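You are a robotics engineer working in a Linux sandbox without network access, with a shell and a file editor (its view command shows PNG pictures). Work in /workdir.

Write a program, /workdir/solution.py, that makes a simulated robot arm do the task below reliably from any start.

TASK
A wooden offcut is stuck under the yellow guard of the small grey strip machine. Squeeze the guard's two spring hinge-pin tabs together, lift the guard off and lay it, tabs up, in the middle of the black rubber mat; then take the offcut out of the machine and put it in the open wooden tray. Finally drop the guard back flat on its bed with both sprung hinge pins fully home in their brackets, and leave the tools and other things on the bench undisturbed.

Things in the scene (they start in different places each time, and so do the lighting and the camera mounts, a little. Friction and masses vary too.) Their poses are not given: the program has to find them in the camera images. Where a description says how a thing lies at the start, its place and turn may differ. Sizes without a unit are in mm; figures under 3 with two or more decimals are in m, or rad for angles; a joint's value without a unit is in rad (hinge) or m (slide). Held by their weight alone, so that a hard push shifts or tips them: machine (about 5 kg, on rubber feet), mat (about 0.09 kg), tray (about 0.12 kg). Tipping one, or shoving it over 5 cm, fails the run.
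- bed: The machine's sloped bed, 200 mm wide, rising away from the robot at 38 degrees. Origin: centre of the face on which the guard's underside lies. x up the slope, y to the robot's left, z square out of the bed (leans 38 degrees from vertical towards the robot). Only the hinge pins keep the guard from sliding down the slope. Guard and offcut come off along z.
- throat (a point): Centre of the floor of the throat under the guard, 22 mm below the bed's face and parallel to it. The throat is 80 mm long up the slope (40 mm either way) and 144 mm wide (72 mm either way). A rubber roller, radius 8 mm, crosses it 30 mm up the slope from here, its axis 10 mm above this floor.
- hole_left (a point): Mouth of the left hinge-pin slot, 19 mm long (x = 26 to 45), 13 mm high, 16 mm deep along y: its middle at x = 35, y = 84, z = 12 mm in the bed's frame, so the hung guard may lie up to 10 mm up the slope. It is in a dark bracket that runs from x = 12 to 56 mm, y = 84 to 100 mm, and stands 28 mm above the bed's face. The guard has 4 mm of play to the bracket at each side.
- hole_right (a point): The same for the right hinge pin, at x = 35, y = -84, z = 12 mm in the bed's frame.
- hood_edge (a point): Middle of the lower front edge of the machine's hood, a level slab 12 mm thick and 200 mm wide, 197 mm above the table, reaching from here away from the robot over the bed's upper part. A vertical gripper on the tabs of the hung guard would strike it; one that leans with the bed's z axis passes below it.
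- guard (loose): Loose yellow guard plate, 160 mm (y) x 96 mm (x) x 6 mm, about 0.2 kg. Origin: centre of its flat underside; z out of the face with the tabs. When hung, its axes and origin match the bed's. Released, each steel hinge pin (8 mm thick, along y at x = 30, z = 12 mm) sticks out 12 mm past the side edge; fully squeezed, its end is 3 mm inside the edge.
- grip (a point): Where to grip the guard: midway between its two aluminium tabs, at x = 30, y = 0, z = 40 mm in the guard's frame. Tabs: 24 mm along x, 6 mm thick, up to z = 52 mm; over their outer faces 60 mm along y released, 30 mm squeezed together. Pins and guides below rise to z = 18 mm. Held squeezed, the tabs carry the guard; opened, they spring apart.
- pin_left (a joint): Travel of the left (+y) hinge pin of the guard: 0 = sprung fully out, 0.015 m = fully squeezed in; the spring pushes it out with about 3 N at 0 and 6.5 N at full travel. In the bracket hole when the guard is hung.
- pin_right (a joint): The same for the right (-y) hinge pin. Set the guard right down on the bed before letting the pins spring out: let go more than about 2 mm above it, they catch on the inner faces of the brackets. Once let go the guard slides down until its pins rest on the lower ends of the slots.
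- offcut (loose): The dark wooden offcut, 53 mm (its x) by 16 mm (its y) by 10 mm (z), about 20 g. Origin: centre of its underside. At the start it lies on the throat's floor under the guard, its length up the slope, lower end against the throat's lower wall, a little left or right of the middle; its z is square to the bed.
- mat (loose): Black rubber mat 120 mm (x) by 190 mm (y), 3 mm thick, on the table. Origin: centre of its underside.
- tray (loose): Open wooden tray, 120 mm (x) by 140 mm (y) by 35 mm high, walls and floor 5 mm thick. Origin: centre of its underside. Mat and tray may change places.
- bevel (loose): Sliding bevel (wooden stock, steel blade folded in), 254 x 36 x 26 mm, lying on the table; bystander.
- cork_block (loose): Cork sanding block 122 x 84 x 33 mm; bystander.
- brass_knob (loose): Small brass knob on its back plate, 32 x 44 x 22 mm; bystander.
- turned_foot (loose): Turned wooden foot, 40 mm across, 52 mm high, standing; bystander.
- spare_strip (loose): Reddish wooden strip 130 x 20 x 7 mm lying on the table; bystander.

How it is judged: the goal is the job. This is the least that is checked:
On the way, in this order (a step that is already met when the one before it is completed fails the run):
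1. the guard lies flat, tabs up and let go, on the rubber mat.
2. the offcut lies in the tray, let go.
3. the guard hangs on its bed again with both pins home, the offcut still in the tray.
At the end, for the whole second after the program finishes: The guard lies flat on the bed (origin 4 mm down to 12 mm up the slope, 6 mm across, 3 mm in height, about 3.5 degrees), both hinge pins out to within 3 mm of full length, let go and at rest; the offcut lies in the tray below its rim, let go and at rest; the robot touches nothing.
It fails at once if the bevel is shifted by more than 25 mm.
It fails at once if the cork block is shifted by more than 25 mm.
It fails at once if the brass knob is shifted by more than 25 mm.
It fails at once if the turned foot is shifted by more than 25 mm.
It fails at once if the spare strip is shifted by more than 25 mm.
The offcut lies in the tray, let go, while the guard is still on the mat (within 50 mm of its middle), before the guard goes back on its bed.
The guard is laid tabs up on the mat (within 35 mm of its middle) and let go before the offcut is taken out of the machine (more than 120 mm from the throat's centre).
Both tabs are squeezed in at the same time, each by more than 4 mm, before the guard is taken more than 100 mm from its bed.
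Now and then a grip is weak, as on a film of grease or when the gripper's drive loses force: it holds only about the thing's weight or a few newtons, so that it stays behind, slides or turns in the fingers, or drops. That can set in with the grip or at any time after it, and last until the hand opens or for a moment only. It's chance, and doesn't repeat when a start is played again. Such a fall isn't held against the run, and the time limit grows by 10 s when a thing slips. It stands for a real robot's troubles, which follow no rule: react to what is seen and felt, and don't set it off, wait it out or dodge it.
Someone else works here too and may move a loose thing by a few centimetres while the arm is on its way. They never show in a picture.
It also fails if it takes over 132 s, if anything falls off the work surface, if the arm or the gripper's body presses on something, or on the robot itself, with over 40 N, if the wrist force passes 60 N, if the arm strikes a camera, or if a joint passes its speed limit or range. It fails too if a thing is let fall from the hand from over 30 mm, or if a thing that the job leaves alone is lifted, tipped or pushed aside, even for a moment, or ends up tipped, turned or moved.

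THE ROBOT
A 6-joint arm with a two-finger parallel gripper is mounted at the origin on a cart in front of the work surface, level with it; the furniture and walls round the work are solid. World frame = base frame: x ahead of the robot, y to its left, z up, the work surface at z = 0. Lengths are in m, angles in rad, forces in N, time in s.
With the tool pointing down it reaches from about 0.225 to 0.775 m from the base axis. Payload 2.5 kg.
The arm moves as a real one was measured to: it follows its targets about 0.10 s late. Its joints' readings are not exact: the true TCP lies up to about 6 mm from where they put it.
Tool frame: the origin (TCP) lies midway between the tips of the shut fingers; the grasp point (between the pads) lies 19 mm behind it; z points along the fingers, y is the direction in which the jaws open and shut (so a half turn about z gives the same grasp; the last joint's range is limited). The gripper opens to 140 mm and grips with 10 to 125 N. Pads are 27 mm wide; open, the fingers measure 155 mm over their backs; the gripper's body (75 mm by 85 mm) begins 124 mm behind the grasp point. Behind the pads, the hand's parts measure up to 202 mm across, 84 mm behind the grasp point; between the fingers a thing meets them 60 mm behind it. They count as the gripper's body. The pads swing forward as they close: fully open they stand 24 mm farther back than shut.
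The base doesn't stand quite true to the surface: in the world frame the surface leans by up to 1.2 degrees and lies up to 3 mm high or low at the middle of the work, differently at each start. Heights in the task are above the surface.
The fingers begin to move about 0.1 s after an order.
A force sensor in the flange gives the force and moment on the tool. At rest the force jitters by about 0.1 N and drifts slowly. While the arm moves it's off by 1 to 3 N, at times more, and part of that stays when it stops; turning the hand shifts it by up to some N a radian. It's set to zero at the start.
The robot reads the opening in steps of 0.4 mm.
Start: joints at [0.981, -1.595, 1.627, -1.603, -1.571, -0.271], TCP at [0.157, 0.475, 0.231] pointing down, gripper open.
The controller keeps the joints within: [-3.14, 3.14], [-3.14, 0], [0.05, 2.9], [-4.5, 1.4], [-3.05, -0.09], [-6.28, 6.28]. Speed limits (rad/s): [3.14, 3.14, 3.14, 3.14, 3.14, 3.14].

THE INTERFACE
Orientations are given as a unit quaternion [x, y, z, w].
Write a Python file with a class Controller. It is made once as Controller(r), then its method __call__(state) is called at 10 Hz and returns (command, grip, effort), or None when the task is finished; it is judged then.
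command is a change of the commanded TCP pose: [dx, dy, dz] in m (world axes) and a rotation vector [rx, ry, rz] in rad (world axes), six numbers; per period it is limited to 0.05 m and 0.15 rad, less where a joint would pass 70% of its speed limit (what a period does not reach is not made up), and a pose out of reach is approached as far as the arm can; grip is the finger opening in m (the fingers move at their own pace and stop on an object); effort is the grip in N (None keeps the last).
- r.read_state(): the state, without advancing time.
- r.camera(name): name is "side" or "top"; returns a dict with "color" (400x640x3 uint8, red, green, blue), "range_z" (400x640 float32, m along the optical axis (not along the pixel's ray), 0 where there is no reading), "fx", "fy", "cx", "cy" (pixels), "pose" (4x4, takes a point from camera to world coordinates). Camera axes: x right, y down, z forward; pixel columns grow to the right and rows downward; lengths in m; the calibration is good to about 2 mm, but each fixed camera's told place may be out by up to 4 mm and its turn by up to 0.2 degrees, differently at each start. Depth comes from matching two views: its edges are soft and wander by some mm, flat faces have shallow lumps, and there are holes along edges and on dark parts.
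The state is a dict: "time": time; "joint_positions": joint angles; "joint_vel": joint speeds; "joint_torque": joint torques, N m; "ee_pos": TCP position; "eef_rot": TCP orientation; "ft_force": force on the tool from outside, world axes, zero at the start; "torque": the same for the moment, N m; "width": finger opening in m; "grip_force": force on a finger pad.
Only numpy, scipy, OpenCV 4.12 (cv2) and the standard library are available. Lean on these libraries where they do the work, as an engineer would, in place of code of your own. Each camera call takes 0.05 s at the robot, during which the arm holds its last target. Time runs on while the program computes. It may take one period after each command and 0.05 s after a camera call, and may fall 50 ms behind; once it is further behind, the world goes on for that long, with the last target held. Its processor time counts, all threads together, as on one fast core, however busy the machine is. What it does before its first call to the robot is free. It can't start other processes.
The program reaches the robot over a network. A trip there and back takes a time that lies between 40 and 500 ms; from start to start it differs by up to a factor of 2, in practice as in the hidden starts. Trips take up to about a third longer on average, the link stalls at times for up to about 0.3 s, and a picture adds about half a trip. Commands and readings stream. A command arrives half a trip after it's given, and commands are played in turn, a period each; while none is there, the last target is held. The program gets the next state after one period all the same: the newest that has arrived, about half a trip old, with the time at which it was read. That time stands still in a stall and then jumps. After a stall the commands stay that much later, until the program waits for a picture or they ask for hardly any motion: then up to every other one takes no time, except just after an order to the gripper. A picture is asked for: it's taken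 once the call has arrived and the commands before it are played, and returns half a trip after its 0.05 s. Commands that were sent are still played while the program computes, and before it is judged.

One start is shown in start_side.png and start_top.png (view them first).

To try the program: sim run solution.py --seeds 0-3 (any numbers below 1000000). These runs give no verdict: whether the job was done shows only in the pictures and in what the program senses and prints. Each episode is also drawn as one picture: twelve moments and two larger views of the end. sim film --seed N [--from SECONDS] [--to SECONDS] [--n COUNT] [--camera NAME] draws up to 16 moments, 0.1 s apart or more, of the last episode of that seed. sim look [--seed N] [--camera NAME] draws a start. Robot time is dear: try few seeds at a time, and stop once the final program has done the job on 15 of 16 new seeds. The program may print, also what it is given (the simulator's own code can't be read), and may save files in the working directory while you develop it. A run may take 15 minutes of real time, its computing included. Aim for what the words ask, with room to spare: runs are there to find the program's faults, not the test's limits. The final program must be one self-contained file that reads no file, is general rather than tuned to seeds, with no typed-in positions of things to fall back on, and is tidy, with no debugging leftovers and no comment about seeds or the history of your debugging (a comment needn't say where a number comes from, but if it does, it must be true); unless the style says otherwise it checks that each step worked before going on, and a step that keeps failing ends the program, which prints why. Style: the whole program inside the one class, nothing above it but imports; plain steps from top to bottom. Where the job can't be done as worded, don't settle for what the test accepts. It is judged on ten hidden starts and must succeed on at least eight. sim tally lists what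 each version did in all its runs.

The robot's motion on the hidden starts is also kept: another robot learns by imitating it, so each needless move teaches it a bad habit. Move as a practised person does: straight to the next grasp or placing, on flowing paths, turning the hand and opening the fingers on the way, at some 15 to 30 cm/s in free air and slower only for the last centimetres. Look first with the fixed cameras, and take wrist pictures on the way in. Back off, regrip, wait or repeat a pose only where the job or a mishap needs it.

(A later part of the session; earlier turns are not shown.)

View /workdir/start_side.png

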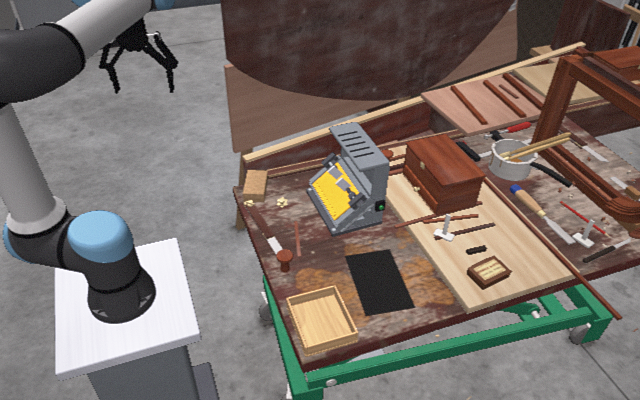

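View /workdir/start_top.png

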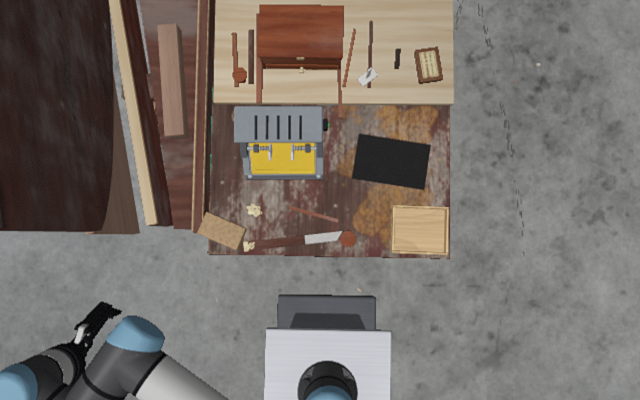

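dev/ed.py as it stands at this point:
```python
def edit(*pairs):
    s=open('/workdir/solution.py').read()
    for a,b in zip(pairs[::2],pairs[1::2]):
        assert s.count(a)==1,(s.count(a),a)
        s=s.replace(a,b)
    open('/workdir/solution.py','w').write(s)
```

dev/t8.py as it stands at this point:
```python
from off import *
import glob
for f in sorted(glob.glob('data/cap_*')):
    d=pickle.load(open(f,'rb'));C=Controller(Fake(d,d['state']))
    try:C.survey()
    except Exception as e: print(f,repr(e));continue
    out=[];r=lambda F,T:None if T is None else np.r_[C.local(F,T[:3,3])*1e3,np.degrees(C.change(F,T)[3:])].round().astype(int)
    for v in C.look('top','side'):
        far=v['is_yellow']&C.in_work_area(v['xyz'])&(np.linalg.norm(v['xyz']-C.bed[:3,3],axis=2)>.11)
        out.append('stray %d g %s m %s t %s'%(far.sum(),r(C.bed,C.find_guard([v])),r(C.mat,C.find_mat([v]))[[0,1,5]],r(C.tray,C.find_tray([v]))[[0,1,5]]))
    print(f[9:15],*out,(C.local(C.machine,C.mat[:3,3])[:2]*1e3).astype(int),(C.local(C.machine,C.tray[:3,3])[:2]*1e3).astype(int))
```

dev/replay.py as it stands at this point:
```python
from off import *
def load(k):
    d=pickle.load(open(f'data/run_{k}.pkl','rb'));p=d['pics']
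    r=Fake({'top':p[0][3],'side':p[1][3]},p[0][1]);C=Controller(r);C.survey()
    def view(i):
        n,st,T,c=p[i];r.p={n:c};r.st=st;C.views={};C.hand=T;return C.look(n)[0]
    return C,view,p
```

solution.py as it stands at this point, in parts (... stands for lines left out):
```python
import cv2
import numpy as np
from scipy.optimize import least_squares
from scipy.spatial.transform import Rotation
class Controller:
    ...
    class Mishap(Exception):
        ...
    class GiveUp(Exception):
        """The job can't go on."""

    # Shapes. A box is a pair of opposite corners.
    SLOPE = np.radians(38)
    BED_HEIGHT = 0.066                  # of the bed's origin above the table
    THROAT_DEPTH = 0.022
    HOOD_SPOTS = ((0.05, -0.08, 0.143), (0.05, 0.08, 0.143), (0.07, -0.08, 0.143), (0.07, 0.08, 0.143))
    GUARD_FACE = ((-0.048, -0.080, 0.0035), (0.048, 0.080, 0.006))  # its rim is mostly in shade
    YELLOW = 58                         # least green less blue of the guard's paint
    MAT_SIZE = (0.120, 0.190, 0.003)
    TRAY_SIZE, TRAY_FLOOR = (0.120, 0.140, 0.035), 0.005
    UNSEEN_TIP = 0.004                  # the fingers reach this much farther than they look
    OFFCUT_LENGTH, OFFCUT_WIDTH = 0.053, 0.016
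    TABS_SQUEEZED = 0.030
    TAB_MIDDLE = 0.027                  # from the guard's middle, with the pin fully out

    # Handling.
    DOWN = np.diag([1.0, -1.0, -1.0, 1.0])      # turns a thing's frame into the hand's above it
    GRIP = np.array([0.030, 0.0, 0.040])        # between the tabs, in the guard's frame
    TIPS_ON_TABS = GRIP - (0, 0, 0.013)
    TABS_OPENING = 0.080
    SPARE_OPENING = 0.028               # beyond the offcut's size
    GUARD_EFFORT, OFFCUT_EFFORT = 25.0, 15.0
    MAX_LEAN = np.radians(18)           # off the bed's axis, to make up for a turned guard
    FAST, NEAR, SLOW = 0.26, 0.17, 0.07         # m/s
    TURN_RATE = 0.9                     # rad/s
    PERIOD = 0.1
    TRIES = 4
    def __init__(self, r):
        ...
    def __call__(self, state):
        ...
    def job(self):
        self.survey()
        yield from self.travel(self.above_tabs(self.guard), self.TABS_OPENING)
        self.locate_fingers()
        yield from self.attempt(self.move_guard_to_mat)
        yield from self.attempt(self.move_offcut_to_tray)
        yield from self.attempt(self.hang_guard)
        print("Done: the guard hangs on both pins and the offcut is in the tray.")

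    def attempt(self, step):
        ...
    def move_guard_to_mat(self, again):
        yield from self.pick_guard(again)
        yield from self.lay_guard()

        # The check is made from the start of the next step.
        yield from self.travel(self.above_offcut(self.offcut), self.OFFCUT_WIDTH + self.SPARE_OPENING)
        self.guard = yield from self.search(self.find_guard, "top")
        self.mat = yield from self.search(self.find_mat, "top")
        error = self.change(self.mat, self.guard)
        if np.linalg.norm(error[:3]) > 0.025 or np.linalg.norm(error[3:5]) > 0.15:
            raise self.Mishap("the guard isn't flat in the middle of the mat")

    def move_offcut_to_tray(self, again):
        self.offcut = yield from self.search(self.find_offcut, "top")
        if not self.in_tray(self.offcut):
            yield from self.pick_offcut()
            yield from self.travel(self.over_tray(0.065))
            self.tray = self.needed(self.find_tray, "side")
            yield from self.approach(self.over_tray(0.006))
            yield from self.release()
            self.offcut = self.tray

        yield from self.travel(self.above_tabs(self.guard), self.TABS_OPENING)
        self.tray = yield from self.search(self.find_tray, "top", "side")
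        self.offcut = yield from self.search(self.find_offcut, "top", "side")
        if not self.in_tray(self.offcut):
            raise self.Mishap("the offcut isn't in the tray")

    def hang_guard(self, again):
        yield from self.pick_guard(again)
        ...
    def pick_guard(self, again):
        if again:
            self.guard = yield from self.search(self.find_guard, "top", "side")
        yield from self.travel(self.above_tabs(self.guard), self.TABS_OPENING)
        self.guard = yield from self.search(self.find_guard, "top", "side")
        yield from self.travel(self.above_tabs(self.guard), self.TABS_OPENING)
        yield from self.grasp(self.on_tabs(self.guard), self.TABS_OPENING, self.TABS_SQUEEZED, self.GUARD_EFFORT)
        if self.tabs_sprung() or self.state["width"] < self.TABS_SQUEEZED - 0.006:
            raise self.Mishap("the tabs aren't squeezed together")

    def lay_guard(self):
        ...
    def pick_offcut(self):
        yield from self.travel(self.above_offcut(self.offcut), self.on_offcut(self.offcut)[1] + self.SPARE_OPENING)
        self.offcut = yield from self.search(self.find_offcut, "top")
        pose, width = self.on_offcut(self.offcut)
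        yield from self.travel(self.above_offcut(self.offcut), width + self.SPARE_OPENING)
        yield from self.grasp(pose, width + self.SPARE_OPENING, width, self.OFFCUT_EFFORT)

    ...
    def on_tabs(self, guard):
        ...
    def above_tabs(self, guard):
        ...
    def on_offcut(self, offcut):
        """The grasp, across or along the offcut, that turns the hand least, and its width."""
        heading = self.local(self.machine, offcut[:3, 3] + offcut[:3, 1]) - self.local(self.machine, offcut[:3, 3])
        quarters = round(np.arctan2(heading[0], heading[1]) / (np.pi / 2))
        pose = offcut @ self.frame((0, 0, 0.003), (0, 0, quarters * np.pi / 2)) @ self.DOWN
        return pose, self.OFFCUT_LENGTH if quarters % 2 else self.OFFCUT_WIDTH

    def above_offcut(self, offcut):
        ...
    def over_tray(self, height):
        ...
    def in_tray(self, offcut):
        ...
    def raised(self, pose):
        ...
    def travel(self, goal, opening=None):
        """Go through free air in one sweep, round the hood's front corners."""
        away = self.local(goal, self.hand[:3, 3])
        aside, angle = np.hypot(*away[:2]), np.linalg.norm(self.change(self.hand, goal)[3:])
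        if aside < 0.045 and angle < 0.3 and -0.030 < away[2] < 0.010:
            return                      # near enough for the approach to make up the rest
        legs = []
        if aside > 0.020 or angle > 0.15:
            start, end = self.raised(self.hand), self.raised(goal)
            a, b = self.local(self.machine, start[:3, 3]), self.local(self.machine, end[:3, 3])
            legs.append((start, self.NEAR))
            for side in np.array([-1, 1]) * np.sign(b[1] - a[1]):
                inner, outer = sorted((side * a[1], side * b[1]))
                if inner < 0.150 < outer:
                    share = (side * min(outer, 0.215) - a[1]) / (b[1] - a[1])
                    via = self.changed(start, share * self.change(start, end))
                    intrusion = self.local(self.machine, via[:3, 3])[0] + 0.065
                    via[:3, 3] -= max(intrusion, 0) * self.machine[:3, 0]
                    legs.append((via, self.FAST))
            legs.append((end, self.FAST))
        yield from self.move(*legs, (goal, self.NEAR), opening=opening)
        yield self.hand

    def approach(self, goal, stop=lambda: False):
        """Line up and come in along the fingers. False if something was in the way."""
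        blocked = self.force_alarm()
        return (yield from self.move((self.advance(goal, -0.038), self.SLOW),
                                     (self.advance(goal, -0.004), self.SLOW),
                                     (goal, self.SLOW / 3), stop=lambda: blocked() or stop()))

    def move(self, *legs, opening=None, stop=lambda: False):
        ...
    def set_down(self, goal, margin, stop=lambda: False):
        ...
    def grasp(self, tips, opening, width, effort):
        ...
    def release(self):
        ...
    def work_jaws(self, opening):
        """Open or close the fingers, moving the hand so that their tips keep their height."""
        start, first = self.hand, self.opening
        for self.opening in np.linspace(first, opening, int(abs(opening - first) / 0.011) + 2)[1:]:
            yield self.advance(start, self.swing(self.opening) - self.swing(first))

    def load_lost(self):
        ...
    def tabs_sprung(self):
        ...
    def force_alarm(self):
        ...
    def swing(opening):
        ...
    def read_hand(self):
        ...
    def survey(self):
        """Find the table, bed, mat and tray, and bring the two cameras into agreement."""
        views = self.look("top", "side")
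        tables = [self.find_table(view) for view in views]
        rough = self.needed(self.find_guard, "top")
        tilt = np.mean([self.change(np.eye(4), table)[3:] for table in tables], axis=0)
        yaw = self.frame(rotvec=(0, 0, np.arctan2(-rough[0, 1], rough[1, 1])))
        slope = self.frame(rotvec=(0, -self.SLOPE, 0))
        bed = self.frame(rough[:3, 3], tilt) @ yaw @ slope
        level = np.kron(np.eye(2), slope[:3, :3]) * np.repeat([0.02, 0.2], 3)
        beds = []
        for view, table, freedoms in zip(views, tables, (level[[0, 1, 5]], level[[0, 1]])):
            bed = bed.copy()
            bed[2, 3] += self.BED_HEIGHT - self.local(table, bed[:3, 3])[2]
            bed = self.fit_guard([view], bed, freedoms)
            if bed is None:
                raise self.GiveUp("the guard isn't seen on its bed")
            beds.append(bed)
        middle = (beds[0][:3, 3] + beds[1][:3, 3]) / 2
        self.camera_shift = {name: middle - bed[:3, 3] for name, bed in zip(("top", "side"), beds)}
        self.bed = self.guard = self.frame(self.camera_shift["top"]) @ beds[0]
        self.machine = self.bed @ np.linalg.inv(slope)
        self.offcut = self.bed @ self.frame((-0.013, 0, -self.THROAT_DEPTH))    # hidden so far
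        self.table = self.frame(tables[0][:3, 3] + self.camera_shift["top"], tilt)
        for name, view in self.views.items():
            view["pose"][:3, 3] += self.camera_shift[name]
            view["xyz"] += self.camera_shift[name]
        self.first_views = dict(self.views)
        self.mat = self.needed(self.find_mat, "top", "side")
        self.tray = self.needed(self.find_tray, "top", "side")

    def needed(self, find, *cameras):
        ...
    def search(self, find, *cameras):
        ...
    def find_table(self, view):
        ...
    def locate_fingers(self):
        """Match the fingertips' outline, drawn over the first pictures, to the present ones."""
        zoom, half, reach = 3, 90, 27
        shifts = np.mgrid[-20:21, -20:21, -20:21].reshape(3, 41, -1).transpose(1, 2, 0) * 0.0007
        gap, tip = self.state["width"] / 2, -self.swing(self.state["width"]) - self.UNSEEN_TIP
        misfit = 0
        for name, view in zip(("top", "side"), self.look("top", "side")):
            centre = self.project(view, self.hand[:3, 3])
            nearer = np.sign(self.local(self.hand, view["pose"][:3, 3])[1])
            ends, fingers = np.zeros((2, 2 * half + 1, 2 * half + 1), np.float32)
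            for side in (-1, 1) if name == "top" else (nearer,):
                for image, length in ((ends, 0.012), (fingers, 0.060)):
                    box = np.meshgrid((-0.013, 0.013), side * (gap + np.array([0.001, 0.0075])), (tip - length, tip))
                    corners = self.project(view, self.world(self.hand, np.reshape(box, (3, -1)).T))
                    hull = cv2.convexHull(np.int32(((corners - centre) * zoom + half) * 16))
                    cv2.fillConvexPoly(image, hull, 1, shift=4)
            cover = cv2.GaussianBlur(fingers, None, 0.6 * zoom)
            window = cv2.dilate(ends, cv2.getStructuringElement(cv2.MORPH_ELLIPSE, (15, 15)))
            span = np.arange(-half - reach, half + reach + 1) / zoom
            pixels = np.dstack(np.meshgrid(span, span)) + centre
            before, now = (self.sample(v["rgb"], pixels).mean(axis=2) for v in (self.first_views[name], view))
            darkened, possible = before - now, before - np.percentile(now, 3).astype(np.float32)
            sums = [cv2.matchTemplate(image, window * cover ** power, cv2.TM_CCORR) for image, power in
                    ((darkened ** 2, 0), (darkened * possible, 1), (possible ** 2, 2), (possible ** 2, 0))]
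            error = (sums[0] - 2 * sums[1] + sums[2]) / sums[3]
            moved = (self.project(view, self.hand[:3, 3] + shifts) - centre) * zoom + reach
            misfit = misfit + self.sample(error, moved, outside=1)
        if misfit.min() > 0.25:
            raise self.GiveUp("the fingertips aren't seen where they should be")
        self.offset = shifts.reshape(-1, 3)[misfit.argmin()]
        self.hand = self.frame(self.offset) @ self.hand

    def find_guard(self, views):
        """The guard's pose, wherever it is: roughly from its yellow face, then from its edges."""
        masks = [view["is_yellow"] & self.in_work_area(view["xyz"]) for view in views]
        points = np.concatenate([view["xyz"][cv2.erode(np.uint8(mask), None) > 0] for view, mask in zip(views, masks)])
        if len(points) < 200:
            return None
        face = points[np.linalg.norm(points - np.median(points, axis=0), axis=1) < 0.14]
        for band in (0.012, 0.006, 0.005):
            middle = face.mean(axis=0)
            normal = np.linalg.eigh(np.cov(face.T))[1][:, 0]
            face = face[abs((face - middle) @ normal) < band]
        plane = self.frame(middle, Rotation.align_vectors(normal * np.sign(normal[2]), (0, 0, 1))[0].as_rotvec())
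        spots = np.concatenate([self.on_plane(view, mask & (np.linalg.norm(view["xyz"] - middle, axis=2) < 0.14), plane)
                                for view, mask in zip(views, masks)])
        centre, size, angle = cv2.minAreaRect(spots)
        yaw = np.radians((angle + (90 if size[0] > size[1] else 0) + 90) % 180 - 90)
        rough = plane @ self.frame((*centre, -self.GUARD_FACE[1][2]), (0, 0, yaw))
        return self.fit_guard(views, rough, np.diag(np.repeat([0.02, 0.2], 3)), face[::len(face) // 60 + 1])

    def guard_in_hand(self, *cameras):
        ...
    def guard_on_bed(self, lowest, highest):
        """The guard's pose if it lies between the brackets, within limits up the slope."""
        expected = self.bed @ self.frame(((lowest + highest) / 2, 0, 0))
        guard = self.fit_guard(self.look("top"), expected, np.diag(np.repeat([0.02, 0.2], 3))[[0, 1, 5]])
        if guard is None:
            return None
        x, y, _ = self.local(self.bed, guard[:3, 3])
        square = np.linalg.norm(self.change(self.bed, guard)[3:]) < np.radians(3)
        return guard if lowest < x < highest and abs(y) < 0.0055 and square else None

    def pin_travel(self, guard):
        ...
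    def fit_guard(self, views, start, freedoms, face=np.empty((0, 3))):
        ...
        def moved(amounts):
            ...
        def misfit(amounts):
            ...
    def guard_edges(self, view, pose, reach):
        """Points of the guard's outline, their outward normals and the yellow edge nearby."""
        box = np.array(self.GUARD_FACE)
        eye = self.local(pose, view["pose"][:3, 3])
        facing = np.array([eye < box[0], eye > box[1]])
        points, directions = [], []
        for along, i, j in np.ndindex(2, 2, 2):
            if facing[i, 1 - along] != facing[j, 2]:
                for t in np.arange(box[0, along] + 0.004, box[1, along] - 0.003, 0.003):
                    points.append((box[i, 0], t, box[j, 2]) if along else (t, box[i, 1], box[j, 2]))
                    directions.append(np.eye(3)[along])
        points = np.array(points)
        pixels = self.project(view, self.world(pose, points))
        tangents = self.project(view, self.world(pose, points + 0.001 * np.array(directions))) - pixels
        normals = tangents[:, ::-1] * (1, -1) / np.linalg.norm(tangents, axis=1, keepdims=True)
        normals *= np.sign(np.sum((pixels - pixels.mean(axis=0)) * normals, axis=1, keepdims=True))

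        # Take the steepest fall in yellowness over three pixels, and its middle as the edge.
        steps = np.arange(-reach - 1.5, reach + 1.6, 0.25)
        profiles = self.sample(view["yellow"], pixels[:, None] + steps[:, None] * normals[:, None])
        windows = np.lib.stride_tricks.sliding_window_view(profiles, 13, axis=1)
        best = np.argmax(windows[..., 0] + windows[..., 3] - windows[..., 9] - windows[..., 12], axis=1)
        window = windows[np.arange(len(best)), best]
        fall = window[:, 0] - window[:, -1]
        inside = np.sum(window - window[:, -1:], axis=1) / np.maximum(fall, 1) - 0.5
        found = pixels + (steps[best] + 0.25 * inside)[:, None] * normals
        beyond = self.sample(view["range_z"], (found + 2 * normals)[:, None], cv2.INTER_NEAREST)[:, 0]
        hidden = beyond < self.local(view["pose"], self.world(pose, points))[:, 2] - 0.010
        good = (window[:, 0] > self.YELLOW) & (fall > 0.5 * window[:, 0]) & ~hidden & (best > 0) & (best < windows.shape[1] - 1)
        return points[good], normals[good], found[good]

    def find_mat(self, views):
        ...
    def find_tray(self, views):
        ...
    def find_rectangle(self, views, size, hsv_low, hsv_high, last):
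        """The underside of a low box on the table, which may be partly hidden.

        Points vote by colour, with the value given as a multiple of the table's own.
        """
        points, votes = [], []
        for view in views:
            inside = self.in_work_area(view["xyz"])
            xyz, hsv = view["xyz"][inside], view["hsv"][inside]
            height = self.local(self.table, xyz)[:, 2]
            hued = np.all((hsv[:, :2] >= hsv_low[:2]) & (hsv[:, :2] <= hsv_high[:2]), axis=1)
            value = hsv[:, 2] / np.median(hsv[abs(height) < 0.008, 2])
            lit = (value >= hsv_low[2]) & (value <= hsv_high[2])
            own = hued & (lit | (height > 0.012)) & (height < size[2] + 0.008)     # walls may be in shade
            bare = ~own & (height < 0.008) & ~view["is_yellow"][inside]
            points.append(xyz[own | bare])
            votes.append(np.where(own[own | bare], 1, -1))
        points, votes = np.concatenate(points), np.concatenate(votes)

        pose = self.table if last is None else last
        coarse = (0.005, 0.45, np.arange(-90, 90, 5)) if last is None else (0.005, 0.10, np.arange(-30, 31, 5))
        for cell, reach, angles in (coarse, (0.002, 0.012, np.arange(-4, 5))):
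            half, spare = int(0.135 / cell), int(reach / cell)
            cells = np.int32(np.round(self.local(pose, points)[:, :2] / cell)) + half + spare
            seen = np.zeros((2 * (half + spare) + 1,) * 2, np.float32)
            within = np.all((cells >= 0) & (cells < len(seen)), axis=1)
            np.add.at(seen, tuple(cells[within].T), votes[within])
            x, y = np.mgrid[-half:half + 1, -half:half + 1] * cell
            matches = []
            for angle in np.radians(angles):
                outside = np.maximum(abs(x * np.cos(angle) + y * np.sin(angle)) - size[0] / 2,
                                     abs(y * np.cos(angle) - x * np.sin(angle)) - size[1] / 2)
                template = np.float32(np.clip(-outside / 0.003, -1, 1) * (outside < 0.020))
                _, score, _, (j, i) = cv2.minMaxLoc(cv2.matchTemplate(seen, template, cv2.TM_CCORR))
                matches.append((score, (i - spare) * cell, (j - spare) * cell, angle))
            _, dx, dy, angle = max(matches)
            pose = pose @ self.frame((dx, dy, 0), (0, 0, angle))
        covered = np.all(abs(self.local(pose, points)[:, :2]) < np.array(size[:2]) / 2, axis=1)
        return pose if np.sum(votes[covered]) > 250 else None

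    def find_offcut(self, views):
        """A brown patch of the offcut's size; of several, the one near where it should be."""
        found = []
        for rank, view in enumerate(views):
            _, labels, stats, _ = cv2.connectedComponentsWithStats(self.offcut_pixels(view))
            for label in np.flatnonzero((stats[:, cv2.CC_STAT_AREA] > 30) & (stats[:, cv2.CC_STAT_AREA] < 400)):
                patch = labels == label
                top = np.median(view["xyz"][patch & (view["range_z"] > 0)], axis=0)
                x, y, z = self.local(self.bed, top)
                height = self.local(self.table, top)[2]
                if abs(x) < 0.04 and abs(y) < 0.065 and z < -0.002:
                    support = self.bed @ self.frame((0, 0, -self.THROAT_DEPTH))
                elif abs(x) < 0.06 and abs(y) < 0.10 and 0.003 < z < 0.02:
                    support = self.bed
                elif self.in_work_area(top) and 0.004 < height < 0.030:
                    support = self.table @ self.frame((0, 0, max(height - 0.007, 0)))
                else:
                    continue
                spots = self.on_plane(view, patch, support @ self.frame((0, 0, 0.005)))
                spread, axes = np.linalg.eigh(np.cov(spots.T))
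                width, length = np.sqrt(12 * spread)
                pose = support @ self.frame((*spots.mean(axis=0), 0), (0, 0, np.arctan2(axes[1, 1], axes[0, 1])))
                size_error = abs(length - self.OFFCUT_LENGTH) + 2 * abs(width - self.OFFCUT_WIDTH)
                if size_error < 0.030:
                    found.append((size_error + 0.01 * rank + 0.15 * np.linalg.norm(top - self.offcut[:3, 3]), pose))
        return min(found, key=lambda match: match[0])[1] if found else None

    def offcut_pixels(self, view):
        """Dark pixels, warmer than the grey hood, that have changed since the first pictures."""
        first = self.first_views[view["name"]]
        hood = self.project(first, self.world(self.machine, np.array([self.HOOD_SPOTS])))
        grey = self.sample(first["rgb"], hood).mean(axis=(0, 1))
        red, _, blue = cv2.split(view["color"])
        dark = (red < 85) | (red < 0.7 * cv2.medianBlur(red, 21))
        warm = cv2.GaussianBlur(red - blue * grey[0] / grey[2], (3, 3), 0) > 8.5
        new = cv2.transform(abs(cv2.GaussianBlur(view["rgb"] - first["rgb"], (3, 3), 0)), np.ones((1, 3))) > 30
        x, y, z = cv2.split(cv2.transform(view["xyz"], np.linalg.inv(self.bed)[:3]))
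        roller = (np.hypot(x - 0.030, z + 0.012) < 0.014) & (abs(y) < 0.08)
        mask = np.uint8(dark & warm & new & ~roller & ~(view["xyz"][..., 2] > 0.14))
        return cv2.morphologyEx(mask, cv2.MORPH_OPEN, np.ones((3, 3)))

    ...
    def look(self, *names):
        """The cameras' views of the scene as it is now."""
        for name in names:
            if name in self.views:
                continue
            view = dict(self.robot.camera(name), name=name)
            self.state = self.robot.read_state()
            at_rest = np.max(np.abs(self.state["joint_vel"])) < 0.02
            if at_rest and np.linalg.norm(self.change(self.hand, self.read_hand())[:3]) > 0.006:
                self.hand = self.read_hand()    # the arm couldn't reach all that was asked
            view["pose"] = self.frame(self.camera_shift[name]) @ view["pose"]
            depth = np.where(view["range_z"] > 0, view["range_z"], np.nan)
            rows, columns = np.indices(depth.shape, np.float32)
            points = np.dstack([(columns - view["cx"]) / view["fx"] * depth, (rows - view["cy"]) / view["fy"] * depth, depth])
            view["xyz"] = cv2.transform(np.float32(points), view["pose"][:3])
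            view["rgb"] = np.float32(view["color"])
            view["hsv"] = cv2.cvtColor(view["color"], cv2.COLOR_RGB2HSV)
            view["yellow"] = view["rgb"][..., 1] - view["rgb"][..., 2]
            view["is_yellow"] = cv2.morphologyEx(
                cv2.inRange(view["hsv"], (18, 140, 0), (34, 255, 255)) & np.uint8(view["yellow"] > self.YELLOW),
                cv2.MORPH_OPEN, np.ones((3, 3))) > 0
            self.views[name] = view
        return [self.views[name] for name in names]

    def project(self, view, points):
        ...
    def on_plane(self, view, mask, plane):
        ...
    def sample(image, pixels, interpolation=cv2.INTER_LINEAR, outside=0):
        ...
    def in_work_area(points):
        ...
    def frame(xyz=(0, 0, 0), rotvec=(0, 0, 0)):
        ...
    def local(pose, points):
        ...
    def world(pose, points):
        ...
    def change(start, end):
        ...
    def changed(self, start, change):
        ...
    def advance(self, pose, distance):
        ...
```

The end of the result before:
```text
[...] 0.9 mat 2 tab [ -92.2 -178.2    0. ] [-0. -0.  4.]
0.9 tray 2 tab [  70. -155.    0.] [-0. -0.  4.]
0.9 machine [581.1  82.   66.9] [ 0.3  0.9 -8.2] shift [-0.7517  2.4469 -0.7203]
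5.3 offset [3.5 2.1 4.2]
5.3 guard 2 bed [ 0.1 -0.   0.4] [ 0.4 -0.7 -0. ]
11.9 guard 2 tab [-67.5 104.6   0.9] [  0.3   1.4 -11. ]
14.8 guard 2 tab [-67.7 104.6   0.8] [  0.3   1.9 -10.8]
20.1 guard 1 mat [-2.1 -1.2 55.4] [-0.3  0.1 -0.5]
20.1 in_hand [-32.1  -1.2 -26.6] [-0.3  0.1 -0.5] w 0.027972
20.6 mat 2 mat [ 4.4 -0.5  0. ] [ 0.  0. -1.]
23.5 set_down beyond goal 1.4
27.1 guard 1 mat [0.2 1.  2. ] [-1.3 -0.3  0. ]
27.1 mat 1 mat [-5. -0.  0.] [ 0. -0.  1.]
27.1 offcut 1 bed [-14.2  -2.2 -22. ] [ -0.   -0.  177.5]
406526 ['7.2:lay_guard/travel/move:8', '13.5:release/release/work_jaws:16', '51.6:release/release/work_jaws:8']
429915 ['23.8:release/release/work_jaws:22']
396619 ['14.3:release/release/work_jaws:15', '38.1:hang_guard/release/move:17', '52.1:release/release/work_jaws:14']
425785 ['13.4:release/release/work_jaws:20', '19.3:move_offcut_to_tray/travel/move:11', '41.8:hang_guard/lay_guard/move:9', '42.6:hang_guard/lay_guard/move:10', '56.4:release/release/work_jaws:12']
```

```bash
cd /workdir; cat > dev/e8.py <<'E'
from ed import edit
edit('''-0.030 < away[2] < 0.010''','''-0.060 < away[2] < 0.010''',
'''        return (yield from self.move((self.advance(goal, -0.038), self.SLOW),
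''','''        lined_up = self.advance(goal, -0.038)
        far = np.linalg.norm(self.change(self.hand, lined_up)[:3]) > 0.045
        return (yield from self.move((lined_up, self.NEAR if far else self.SLOW),
''',
'''        for self.opening in np.linspace(first, opening, int(abs(opening - first) / 0.011) + 2)[1:]:
            yield self.advance(start, self.swing(self.opening) - self.swing(first))
''','''        for gap in np.linspace(first, opening, int(abs(opening - first) / 0.011) + 2)[1:]:
            self.opening = gap
            yield self.advance(start, self.swing(gap) - self.swing(first))
''',
'''np.linalg.norm(error[3:5]) > 0.15''','''np.linalg.norm(error[3:5]) > 0.2''',
'''    def move_offcut_to_tray(self, again):
        self.offcut = yield from self.search(self.find_offcut, "top")
''','''    def move_offcut_to_tray(self, again):
        cameras = ("top", "side") if again else ("top",)
        self.offcut = yield from self.search(self.find_offcut, *cameras)
''',
'''            self.offcut = self.tray

''','''            self.offcut = self.tray

        # The check is made from the start of the next step.
''',
'''        if again:
            self.guard = yield from self.search(self.find_guard, "top", "side")
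''','''        if again:
            self.guard = yield from self.search(self.find_guard, "top", "side")
            if self.guard[2, 2] < np.cos(np.radians(55)):
                raise self.GiveUp("the guard lies too steeply to be picked up by its tabs")
''',
'''        yield from self.travel(self.above_tabs(self.guard), self.TABS_OPENING)
        yield from self.grasp(self.on_tabs(self.guard), self.TABS_OPENING, self.TABS_SQUEEZED, self.GUARD_EFFORT)
''','''        yield from self.travel(self.above_tabs(self.guard), self.TABS_OPENING)  # only if it is far off
        tips = self.on_tabs(self.guard)
        yield from self.grasp(tips, self.TABS_OPENING, self.TABS_SQUEEZED, self.GUARD_EFFORT)
''',
'''        yield from self.travel(self.above_offcut(self.offcut), self.on_offcut(self.offcut)[1] + self.SPARE_OPENING)
        self.offcut = yield from self.search(self.find_offcut, "top")
        pose, width = self.on_offcut(self.offcut)
        yield from self.travel(self.above_offcut(self.offcut), width + self.SPARE_OPENING)
        yield from self.grasp(pose, width''','''        _, width = self.on_offcut(self.offcut)
        yield from self.travel(self.above_offcut(self.offcut), width + self.SPARE_OPENING)
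        self.offcut = yield from self.search(self.find_offcut, "top")
        tips, width = self.on_offcut(self.offcut)
        yield from self.travel(self.above_offcut(self.offcut), width + self.SPARE_OPENING)  # only if far off
        yield from self.grasp(tips, width''',
'''        heading = self.local(self.machine, offcut[:3, 3] + offcut[:3, 1]) - self.local(self.machine, offcut[:3, 3])
''','''        heading = offcut[:3, 1] @ self.machine[:3, :3]
''',
'''                    box = np.meshgrid((-0.013, 0.013), side * (gap + np.array([0.001, 0.0075])), (tip - length, tip))
''','''                    faces = side * (gap + 0.001), side * (gap + 0.0075)
                    box = np.meshgrid((-0.013, 0.013), faces, (tip - length, tip))
''',
'''        points = np.concatenate([view["xyz"][cv2.erode(np.uint8(mask), None) > 0] for view, mask in zip(views, masks)])
''','''        points = np.concatenate([view["xyz"][cv2.erode(np.uint8(mask), None) > 0]
                                 for view, mask in zip(views, masks)])
''',
'''        plane = self.frame(middle, Rotation.align_vectors(normal * np.sign(normal[2]), (0, 0, 1))[0].as_rotvec())
        spots = np.concatenate([self.on_plane(view, mask & (np.linalg.norm(view["xyz"] - middle, axis=2) < 0.14), plane)
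                                for view, mask in zip(views, masks)])
''','''        tilt, _ = Rotation.align_vectors(normal * np.sign(normal[2]), (0, 0, 1))
        plane = self.frame(middle, tilt.as_rotvec())
        spots = np.concatenate([self.on_plane(view, mask, plane) for view, mask in zip(views, masks)])
        spots = spots[np.linalg.norm(spots, axis=1) < 0.14]
''',
'''rough, np.diag(np.repeat([0.02, 0.2], 3)), face''','''rough, self.TWISTS, face''',
'''expected, np.diag(np.repeat([0.02, 0.2], 3))[[0, 1, 5]])''','''expected, self.TWISTS[[0, 1, 5]])''',
'''        level = np.kron(np.eye(2), slope[:3, :3]) * np.repeat([0.02, 0.2], 3)
''','''        level = self.TWISTS @ np.kron(np.eye(2), slope[:3, :3])     # along and about the table's axes
''',
'''
    # Handling.
''','''    TWISTS = np.diag([0.02] * 3 + [0.2] * 3)    # the shifts and turns that a fit may make

    # Handling.
''',
'''    HOOD_SPOTS = ((0.05, -0.08, 0.143), (0.05, 0.08, 0.143), (0.07, -0.08, 0.143), (0.07, 0.08, 0.143))
''','''    HOOD_SPOTS = ((0.06, -0.08, 0.143), (0.06, 0.08, 0.143))    # plain grey, in the machine's frame
''',
'''        self.machine = self.bed @ np.linalg.inv(slope)
''','''        self.machine = self.bed @ np.linalg.inv(slope)      # the bed's frame, made level
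''',
'''        coarse = (0.005, 0.45, np.arange(-90, 90, 5)) if last is None else (0.005, 0.10, np.arange(-30, 31, 5))
        for cell, reach, angles in (coarse, (0.002''','''        coarse = (0.45, np.arange(-90, 90, 5)) if last is None else (0.10, np.arange(-30, 31, 5))
        for cell, reach, angles in ((0.005, *coarse), (0.002''',
'''                pose = support @ self.frame((*spots.mean(axis=0), 0), (0, 0, np.arctan2(axes[1, 1], axes[0, 1])))
''','''                yaw = np.arctan2(axes[1, 1], axes[0, 1])
                pose = support @ self.frame((*spots.mean(axis=0), 0), (0, 0, yaw))
''',
'''                    found.append((size_error + 0.01 * rank + 0.15 * np.linalg.norm(top - self.offcut[:3, 3]), pose))
''','''                    distance = np.linalg.norm(top - self.offcut[:3, 3])
                    found.append((size_error + 0.01 * rank + 0.15 * distance, pose))
''',
'''            for label in np.flatnonzero((stats[:, cv2.CC_STAT_AREA] > 30) & (stats[:, cv2.CC_STAT_AREA] < 400)):
''','''            areas = stats[:, cv2.CC_STAT_AREA]
            for label in np.flatnonzero((areas > 30) & (areas < 400)):
''',
'''        new = cv2.transform(abs(cv2.GaussianBlur(view["rgb"] - first["rgb"], (3, 3), 0)), np.ones((1, 3))) > 30
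''','''        change = abs(cv2.GaussianBlur(view["rgb"] - first["rgb"], (3, 3), 0))
        new = cv2.transform(change, np.ones((1, 3))) > 30
''',
'''            points = np.dstack([(columns - view["cx"]) / view["fx"] * depth, (rows - view["cy"]) / view["fy"] * depth, depth])
''','''            points = np.dstack([(columns - view["cx"]) / view["fx"] * depth,
                                (rows - view["cy"]) / view["fy"] * depth, depth])
''',
'''            view["is_yellow"] = cv2.morphologyEx(
                cv2.inRange(view["hsv"], (18, 140, 0), (34, 255, 255)) & np.uint8(view["yellow"] > self.YELLOW),
                cv2.MORPH_OPEN, np.ones((3, 3))) > 0
''','''            paint = cv2.inRange(view["hsv"], (18, 140, 0), (34, 255, 255)) & (view["yellow"] > self.YELLOW)
            view["is_yellow"] = cv2.morphologyEx(paint, cv2.MORPH_OPEN, np.ones((3, 3))) > 0
''',
'''        good = (window[:, 0] > self.YELLOW) & (fall > 0.5 * window[:, 0]) & ~hidden & (best > 0) & (best < windows.shape[1] - 1)
''','''        clear = (window[:, 0] > self.YELLOW) & (fall > 0.5 * window[:, 0])
        good = clear & ~hidden & (best > 0) & (best < windows.shape[1] - 1)
''',
)
E
python3 dev/e8.py; python3 dev/t8.py | cut -c1-140 | head -4; cat > dev/t10.py <<'E'
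from replay import *
C,view,p=load('396619')
for i,x in enumerate(p):
    if x[0]=='top' and 41<x[1]['time']<42 or i==len(p)-1:
        view(i);g=C.guard_on_bed(-.02,.02);print(x[1]['time'],C.local(C.bed,g[:3,3]),np.array(C.pin_travel(g))*1e3)
E
python3 dev/t10.py; cat solution.py | sed -n 1,330p; awk 'length>115' solution.py
```

```text
361387 stray 0 g [-1  0 -1  1  0  0] m [0 0 1] t [0 0 1] stray 0 g [ 0  1  0  0 -1  0] m [2 0 1] t [1 2 1] [  64 -236] [ -92 -255]
366955 stray 0 g [ 0  0  1 -1 -1  0] m [ 0  3 -1] t [0 3 1] stray 0 g [ 0  0  0  0 -1  0] m [ 0 -3 -1] t [ 0 -2  2] [ 168 -387] [ -17 -415]
367563 stray 2 g [ 0  0  0 -1  0  0] m [0 0 1] t [0 2 1] stray 0 g [ 0  1  0  0 -1  0] m [2 0 1] t [ 2 -2 -1] [   3 -271] [-166 -408]
378055 stray 0 g [1 0 1 1 0 0] m [ 0  2 -1] t [2 2 0] stray 0 g [ 0  0  0  0 -1  0] m [ 0 -2 -1] t [ 0  0 -1] [ 100 -266] [ -67 -372]
41.45 [-0.0051 -0.0001  0.    ] [8.3413 7.2526]
53.75 [0.     0.0002 0.    ] [ 0.1484 -0.4177]
import cv2
import numpy as np
from scipy.optimize import least_squares
from scipy.spatial.transform import Rotation


class Controller:
    """Takes the guard off the strip machine, clears the offcut and hangs the guard back.

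    Poses are 4x4 matrices in the frame that the two cameras agree on. The hand is placed in
    that frame by finding its fingertips in the pictures, and the guard is measured in the hand
    before each placing. The steps are generators that yield one hand pose per period.
    """

    class Mishap(Exception):
        """A step went wrong and may be tried again."""

    class GiveUp(Exception):
        """The job can't go on."""

    # Shapes. A box is a pair of opposite corners.
    SLOPE = np.radians(38)
    BED_HEIGHT = 0.066                  # of the bed's origin above the table
    THROAT_DEPTH = 0.022
    HOOD_SPOTS = ((0.06, -0.08, 0.143), (0.06, 0.08, 0.143))    # plain grey, in the machine's frame
    GUARD_FACE = ((-0.048, -0.080, 0.0035), (0.048, 0.080, 0.006))  # its rim is mostly in shade
    YELLOW = 58                         # least green less blue of the guard's paint
    MAT_SIZE = (0.120, 0.190, 0.003)
    TRAY_SIZE, TRAY_FLOOR = (0.120, 0.140, 0.035), 0.005
    UNSEEN_TIP = 0.004                  # the fingers reach this much farther than they look
    OFFCUT_LENGTH, OFFCUT_WIDTH = 0.053, 0.016
    TABS_SQUEEZED = 0.030
    TAB_MIDDLE = 0.027                  # from the guard's middle, with the pin fully out
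    TWISTS = np.diag([0.02] * 3 + [0.2] * 3)    # the shifts and turns that a fit may make

    # Handling.
    DOWN = np.diag([1.0, -1.0, -1.0, 1.0])      # turns a thing's frame into the hand's above it
    GRIP = np.array([0.030, 0.0, 0.040])        # between the tabs, in the guard's frame
    TIPS_ON_TABS = GRIP - (0, 0, 0.013)
    TABS_OPENING = 0.080
    SPARE_OPENING = 0.028               # beyond the offcut's size
    GUARD_EFFORT, OFFCUT_EFFORT = 25.0, 15.0
    MAX_LEAN = np.radians(18)           # off the bed's axis, to make up for a turned guard
    FAST, NEAR, SLOW = 0.26, 0.17, 0.07         # m/s
    TURN_RATE = 0.9                     # rad/s
    PERIOD = 0.1
    TRIES = 4

    def __init__(self, r):
        cv2.setNumThreads(1)
        self.robot = r
        self.state = r.read_state()
        self.offset = np.zeros(3)       # from the TCP as read to the TCP as seen
        self.hand = self.home = self.read_hand()
        self.opening, self.effort = self.state["width"], self.GUARD_EFFORT
        self.free_opening = self.opening    # lets go of the thing last grasped
        self.holding = False
        self.camera_shift = {"top": np.zeros(3), "side": np.zeros(3)}
        self.views = {}                 # pictures taken since the hand last moved
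        self.mat = self.tray = None
        self.steps = self.job()

    def __call__(self, state):
        self.state = state
        try:
            pose = next(self.steps, None)
        except (self.GiveUp, self.Mishap) as reason:
            print(f"Stopped: {reason}.")
            return None
        if pose is None:
            return None
        command = self.change(self.hand, pose)
        self.hand, self.views = pose, {}
        return command, self.opening, self.effort

    # ------------------------------------------------------------------ the job

    def job(self):
        self.survey()
        yield from self.travel(self.above_tabs(self.guard), self.TABS_OPENING)
        self.locate_fingers()
        yield from self.attempt(self.move_guard_to_mat)
        yield from self.attempt(self.move_offcut_to_tray)
        yield from self.attempt(self.hang_guard)
        print("Done: the guard hangs on both pins and the offcut is in the tray.")

    def attempt(self, step):
        """Run a step; after a mishap let go, get clear and start it again."""
        for tries in range(self.TRIES):
            try:
                return (yield from step(again=tries > 0))
            except self.Mishap as mishap:
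                print(f"{self.state['time']:.1f} s, {step.__name__}: {mishap}")
            yield from self.release()
            yield from self.move((self.raised(self.hand), self.NEAR))
            yield self.hand
        raise self.GiveUp(f"{step.__name__} failed {self.TRIES} times")

    def move_guard_to_mat(self, again):
        yield from self.pick_guard(again)
        yield from self.lay_guard()

        # The check is made from the start of the next step.
        yield from self.travel(self.above_offcut(self.offcut), self.OFFCUT_WIDTH + self.SPARE_OPENING)
        self.guard = yield from self.search(self.find_guard, "top")
        self.mat = yield from self.search(self.find_mat, "top")
        error = self.change(self.mat, self.guard)
        if np.linalg.norm(error[:3]) > 0.025 or np.linalg.norm(error[3:5]) > 0.2:
            raise self.Mishap("the guard isn't flat in the middle of the mat")

    def move_offcut_to_tray(self, again):
        cameras = ("top", "side") if again else ("top",)
        self.offcut = yield from self.search(self.find_offcut, *cameras)
        if not self.in_tray(self.offcut):
            yield from self.pick_offcut()
            yield from self.travel(self.over_tray(0.065))
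            self.tray = self.needed(self.find_tray, "side")
            yield from self.approach(self.over_tray(0.006))
            yield from self.release()
            self.offcut = self.tray

        # The check is made from the start of the next step.
        yield from self.travel(self.above_tabs(self.guard), self.TABS_OPENING)
        self.tray = yield from self.search(self.find_tray, "top", "side")
        self.offcut = yield from self.search(self.find_offcut, "top", "side")
        if not self.in_tray(self.offcut):
            raise self.Mishap("the offcut isn't in the tray")

    def hang_guard(self, again):
        yield from self.pick_guard(again)
        seat = self.bed @ self.frame((0.0045, 0, 0))    # pins in the middle of their slots
        yield from self.travel(self.above_tabs(seat))
        for _ in range(self.TRIES):
            in_hand, turn = self.guard_in_hand("top", "side")
            if abs(turn) > self.MAX_LEAN or self.tabs_sprung():
                yield from self.lay_guard()
                raise self.Mishap("the guard slipped in the fingers and needs a new grip")
            yield from self.set_down(seat @ np.linalg.inv(in_hand), 0.0011, stop=self.tabs_sprung)
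            if self.guard_on_bed(0.001, 0.009) is not None:
                break
            print("The guard didn't land between its brackets.")
            yield from self.move((self.above_tabs(seat), self.SLOW))
            yield self.hand
        else:
            raise self.GiveUp("the guard won't sit on its bed")
        yield from self.release()
        yield from self.move((self.advance(self.hand, -0.055), self.NEAR))

        guard = self.guard_on_bed(-0.003, 0.011)
        if guard is None or max(self.pin_travel(guard)) > 0.0025:
            raise self.Mishap("the hinge pins aren't home")

    def pick_guard(self, again):
        if again:
            self.guard = yield from self.search(self.find_guard, "top", "side")
            if self.guard[2, 2] < np.cos(np.radians(55)):
                raise self.GiveUp("the guard lies too steeply to be picked up by its tabs")
        yield from self.travel(self.above_tabs(self.guard), self.TABS_OPENING)
        self.guard = yield from self.search(self.find_guard, "top", "side")
        yield from self.travel(self.above_tabs(self.guard), self.TABS_OPENING)  # only if it is far off
        tips = self.on_tabs(self.guard)
        yield from self.grasp(tips, self.TABS_OPENING, self.TABS_SQUEEZED, self.GUARD_EFFORT)
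        if self.tabs_sprung() or self.state["width"] < self.TABS_SQUEEZED - 0.006:
            raise self.Mishap("the tabs aren't squeezed together")

    def lay_guard(self):
        yield from self.travel(self.advance(self.on_tabs(self.mat), -0.055))
        in_hand, turn = self.guard_in_hand("side")
        self.mat = self.needed(self.find_mat, "top", "side")

        # A guard that has turned in the fingers lands on one edge and is then folded down.
        tilt = turn - np.clip(turn, -0.1, 0.1)
        edge = np.array([np.copysign(self.GUARD_FACE[1][0], tilt), 0, 0])
        flat = self.mat @ self.frame((0, 0, self.MAT_SIZE[2]))
        landing = flat @ self.frame(edge, (0, tilt, 0)) @ self.frame(-edge)
        yield from self.set_down(landing @ np.linalg.inv(in_hand), 0.0015)
        if tilt:
            fold = self.world(flat, self.GRIP) - self.world(landing, self.GRIP)
            yield from self.move((self.frame(fold) @ self.hand, self.SLOW / 3), stop=self.force_alarm())
        yield from self.release()

    def pick_offcut(self):
        _, width = self.on_offcut(self.offcut)
        yield from self.travel(self.above_offcut(self.offcut), width + self.SPARE_OPENING)
        self.offcut = yield from self.search(self.find_offcut, "top")
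        tips, width = self.on_offcut(self.offcut)
        yield from self.travel(self.above_offcut(self.offcut), width + self.SPARE_OPENING)  # only if far off
        yield from self.grasp(tips, width + self.SPARE_OPENING, width, self.OFFCUT_EFFORT)

    # ------------------------------------------------------------------ where the hand goes

    def on_tabs(self, guard):
        return guard @ self.frame(self.TIPS_ON_TABS) @ self.DOWN

    def above_tabs(self, guard):
        return self.advance(self.on_tabs(guard), -0.042)

    def on_offcut(self, offcut):
        """The grasp, across or along the offcut, that turns the hand least, and its width."""
        heading = offcut[:3, 1] @ self.machine[:3, :3]
        quarters = round(np.arctan2(heading[0], heading[1]) / (np.pi / 2))
        pose = offcut @ self.frame((0, 0, 0.003), (0, 0, quarters * np.pi / 2)) @ self.DOWN
        return pose, self.OFFCUT_LENGTH if quarters % 2 else self.OFFCUT_WIDTH

    def above_offcut(self, offcut):
        return self.advance(self.on_offcut(offcut)[0], -0.066)

    def over_tray(self, height):
        """Above the tray's middle, turned as the hand will be for the guard."""
        pose = self.mat.copy()
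        pose[:3, 3] = self.tray[:3, 3]
        return pose @ self.frame((0, 0, self.TRAY_FLOOR + height)) @ self.DOWN

    def in_tray(self, offcut):
        return np.all(abs(self.local(self.tray, offcut[:3, 3])) < (0.055, 0.065, 0.020))

    def raised(self, pose):
        """The pose drawn back until the hand is above the loose things and out from the hood."""
        for _ in range(40):
            x, y, z = self.local(self.machine, pose[:3, 3])
            if z + self.BED_HEIGHT > 0.120 and (x < -0.050 or abs(y) > 0.150):
                break
            pose = self.advance(pose, -0.005)
        return pose

    # ------------------------------------------------------------------ motion

    def travel(self, goal, opening=None):
        """Go through free air in one sweep, round the hood's front corners."""
        away = self.local(goal, self.hand[:3, 3])
        aside, angle = np.hypot(*away[:2]), np.linalg.norm(self.change(self.hand, goal)[3:])
        if aside < 0.045 and angle < 0.3 and -0.060 < away[2] < 0.010:
            return                      # near enough for the approach to make up the rest
        legs = []
        if aside > 0.020 or angle > 0.15:
            start, end = self.raised(self.hand), self.raised(goal)
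            a, b = self.local(self.machine, start[:3, 3]), self.local(self.machine, end[:3, 3])
            legs.append((start, self.NEAR))
            for side in np.array([-1, 1]) * np.sign(b[1] - a[1]):
                inner, outer = sorted((side * a[1], side * b[1]))
                if inner < 0.150 < outer:
                    share = (side * min(outer, 0.215) - a[1]) / (b[1] - a[1])
                    via = self.changed(start, share * self.change(start, end))
                    intrusion = self.local(self.machine, via[:3, 3])[0] + 0.065
                    via[:3, 3] -= max(intrusion, 0) * self.machine[:3, 0]
                    legs.append((via, self.FAST))
            legs.append((end, self.FAST))
        yield from self.move(*legs, (goal, self.NEAR), opening=opening)
        yield self.hand

    def approach(self, goal, stop=lambda: False):
        """Line up and come in along the fingers. False if something was in the way."""
        blocked = self.force_alarm()
        lined_up = self.advance(goal, -0.038)
        far = np.linalg.norm(self.change(self.hand, lined_up)[:3]) > 0.045
        return (yield from self.move((lined_up, self.NEAR if far else self.SLOW),
                                     (self.advance(goal, -0.004), self.SLOW),
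                                     (goal, self.SLOW / 3), stop=lambda: blocked() or stop()))

    def move(self, *legs, opening=None, stop=lambda: False):
        """Follow (pose, speed) legs with rounded corners. False if stopped on the way."""
        start = self.hand
        knots = np.array([np.zeros(6)] + [self.change(start, pose) for pose, _ in legs])
        durations = [max(np.linalg.norm(d[:3]) / speed, np.linalg.norm(d[3:]) / self.TURN_RATE, 1e-3)
                     for d, (_, speed) in zip(np.diff(knots, axis=0), legs)]
        times = np.cumsum([0] + durations) / self.PERIOD
        ticks = np.arange(-3, np.ceil(times[-1]) + 5)
        rounding = np.array([1, 2, 3, 2, 1]) / 9
        path = np.transpose([np.convolve(np.interp(ticks, times, k), rounding, "valid") for k in knots.T])
        for i, point in enumerate(path):
            if opening is not None and (i > times[1] + 1 or len(legs) == 1):
                self.opening = opening
            if stop():
                yield self.advance(self.read_hand(), -0.001)
                return False
            if self.load_lost():
                step = point - path[max(i - 1, 0)]
                for share in (0.7, 0.4, 0.15):
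                    yield self.changed(self.hand, share * step)
                raise self.Mishap("the load slipped out of the fingers")
            yield self.changed(start, point)
        return True

    def set_down(self, goal, margin, stop=lambda: False):
        """Bring the load to just short of the goal, then feel for the surface."""
        axis = goal[:3, 2]
        free_force = self.state["ft_force"]
        sag = self.hand[:3, 3] - self.read_hand()[:3, 3]
        yield from self.approach(self.advance(goal, -0.001), stop)
        for _ in range(60):
            # Readings come late, so the target may lead them by no more than the margin.
            lead = (self.hand[:3, 3] - self.read_hand()[:3, 3] - sag) @ axis
            if (free_force - self.state["ft_force"]) @ axis > 3.5:
                yield self.advance(self.hand, min(0.0004 - lead, 0))
                return
            if stop() or self.local(goal, self.hand[:3, 3])[2] > 0.005:
                return
            yield self.advance(self.hand, np.clip(margin - lead, 0, margin / 2))

    def grasp(self, tips, opening, width, effort):
        """Put the open fingertips at a pose and close them on a thing of the given width."""
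        self.opening = self.free_opening = opening
        if not (yield from self.approach(self.advance(tips, self.swing(opening)))):
            raise self.Mishap("the fingers met something on the way in")
        self.effort = effort
        yield from self.work_jaws(width)
        self.opening = max(width - 0.016, 0)
        for _ in range(15):
            yield self.hand
            if self.state["width"] < self.opening + 0.003:
                raise self.Mishap("the fingers closed on nothing")
            if self.state["grip_force"] > 0.7 * effort and self.state["width"] < width + 0.005:
                self.holding = True
                return
        raise self.Mishap("the fingers didn't get a firm grip")

    def release(self):
        self.holding, self.opening = False, self.state["width"]
        yield from self.work_jaws(self.free_opening)
        yield self.hand

    def work_jaws(self, opening):
        """Open or close the fingers, moving the hand so that their tips keep their height."""
        start, first = self.hand, self.opening
        for gap in np.linspace(first, opening, int(abs(opening - first) / 0.011) + 2)[1:]:
            self.opening = gap
            yield self.advance(start, self.swing(gap) - self.swing(first))

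    def load_lost(self):
        return self.holding and self.state["width"] < self.opening + 0.003
        return self.frame(self.state["ee_pos"] + self.offset, Rotation.from_quat(self.state["eef_rot"]).as_rotvec())
```

```bash
cd /workdir; cat > dev/e9.py <<'E'
from ed import edit
edit('''        return self.frame(self.state["ee_pos"] + self.offset, Rotation.from_quat(self.state["eef_rot"]).as_rotvec())
''','''        turn = Rotation.from_quat(self.state["eef_rot"]).as_rotvec()
        return self.frame(self.state["ee_pos"] + self.offset, turn)
''','''# Shapes. A box is a pair of opposite corners.''','''# Shapes and looks. The guard's face is a box, given by opposite corners.''')
E
python3 dev/e9.py; cat > dev/t11.py <<'E'
import glob,sys
sys.path.insert(0,'.')
import solution
src=open('solution.py').read().replace('        if misfit.min() > 0.25','        print(round(float(misfit.min()),3),end=" ")\n        if misfit.min() > 0.25')
exec(src,solution.__dict__)
from replay import *
for f in sorted(glob.glob('data/run_*')):
    C,view,p=load(f[9:15]);C.views={v['name']:v for v in[view(2),view(3)]};C.locate_fingers();print(f,C.offset*1e3)
E
python3 dev/t11.py; sim run solution.py --seeds 100-105
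```

```text
0.031 data/run_392787.pkl [ 4.9 -4.2  2.1]
0.031 data/run_396619.pkl [ 2.8 -2.8  3.5]
0.028 data/run_401183.pkl [5.6 1.4 6.3]
0.043 data/run_406526.pkl [ 2.8 -6.3  8.4]
0.042 data/run_409577.pkl [2.8 0.  1.4]
0.041 data/run_411381.pkl [3.5 0.7 2.1]
0.033 data/run_420087.pkl [4.2 0.7 3.5]
0.028 data/run_425785.pkl [ 4.9 -0.7  5.6]
0.038 data/run_429915.pkl [3.5 2.1 4.2]
0.028 data/run_440253.pkl [ 1.4 -1.4  2.1]
0.029 data/run_445745.pkl [ 3.5 -1.4  2.1]
seed 100: ran (40.11 s, 0.92 s of it while the program computed)
  peaks (forces smoothed over 0.04 s; joint_speed as a share of its limit): {'wrist_N': 27.77, 'joint_speed': 0.34}
  printed:
    Done: the guard hangs on both pins and the offcut is in the tray.
seed 101: ran (38.53 s, 0.99 s of it while the program computed)
  peaks (forces smoothed over 0.04 s; joint_speed as a share of its limit): {'wrist_N': 25.02, 'joint_speed': 0.36}
  printed:
    Done: the guard hangs on both pins and the offcut is in the tray.
seed 102: ran (40.11 s, 0.99 s of it while the program computed)
  peaks (forces smoothed over 0.04 s; joint_speed as a share of its limit): {'wrist_N': 21.84, 'joint_speed': 0.44}; upsets: ['mat was moved 26 mm at 9.0 s']
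  printed:
    Done: the guard hangs on both pins and the offcut is in the tray.
seed 103: ran (40.74 s, 1.0 s of it while the program computed)
  peaks (forces smoothed over 0.04 s; joint_speed as a share of its limit): {'wrist_N': 15.26, 'joint_speed': 0.41}; upsets: ['mat was moved 18 mm at 9.4 s']
  printed:
    Done: the guard hangs on both pins and the offcut is in the tray.
seed 104: ran (42.93 s, 0.72 s of it while the program computed)
  peaks (forces smoothed over 0.04 s; joint_speed as a share of its limit): {'wrist_N': 26.76, 'joint_speed': 0.42}
  printed:
    Done: the guard hangs on both pins and the offcut is in the tray.
seed 105: ran (38.77 s, 0.5 s of it while the program computed)
  peaks (forces smoothed over 0.04 s; joint_speed as a share of its limit): {'wrist_N': 15.54, 'joint_speed': 0.37}; upsets: ['mat was moved 29 mm at 8.7 s']
  printed:
    Done: the guard hangs on both pins and the offcut is in the tray.
seed 100 drawn, picture: /workdir/pics/film_63_100.png
seed 101 drawn, picture: /workdir/pics/film_63_101.png
seed 102 drawn, picture: /workdir/pics/film_63_102.png
seed 103 drawn, picture: /workdir/pics/film_63_103.png
seed 104 drawn, picture: /workdir/pics/film_63_104.png
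seed 105 drawn, picture: /workdir/pics/film_63_105.png
6 run
```

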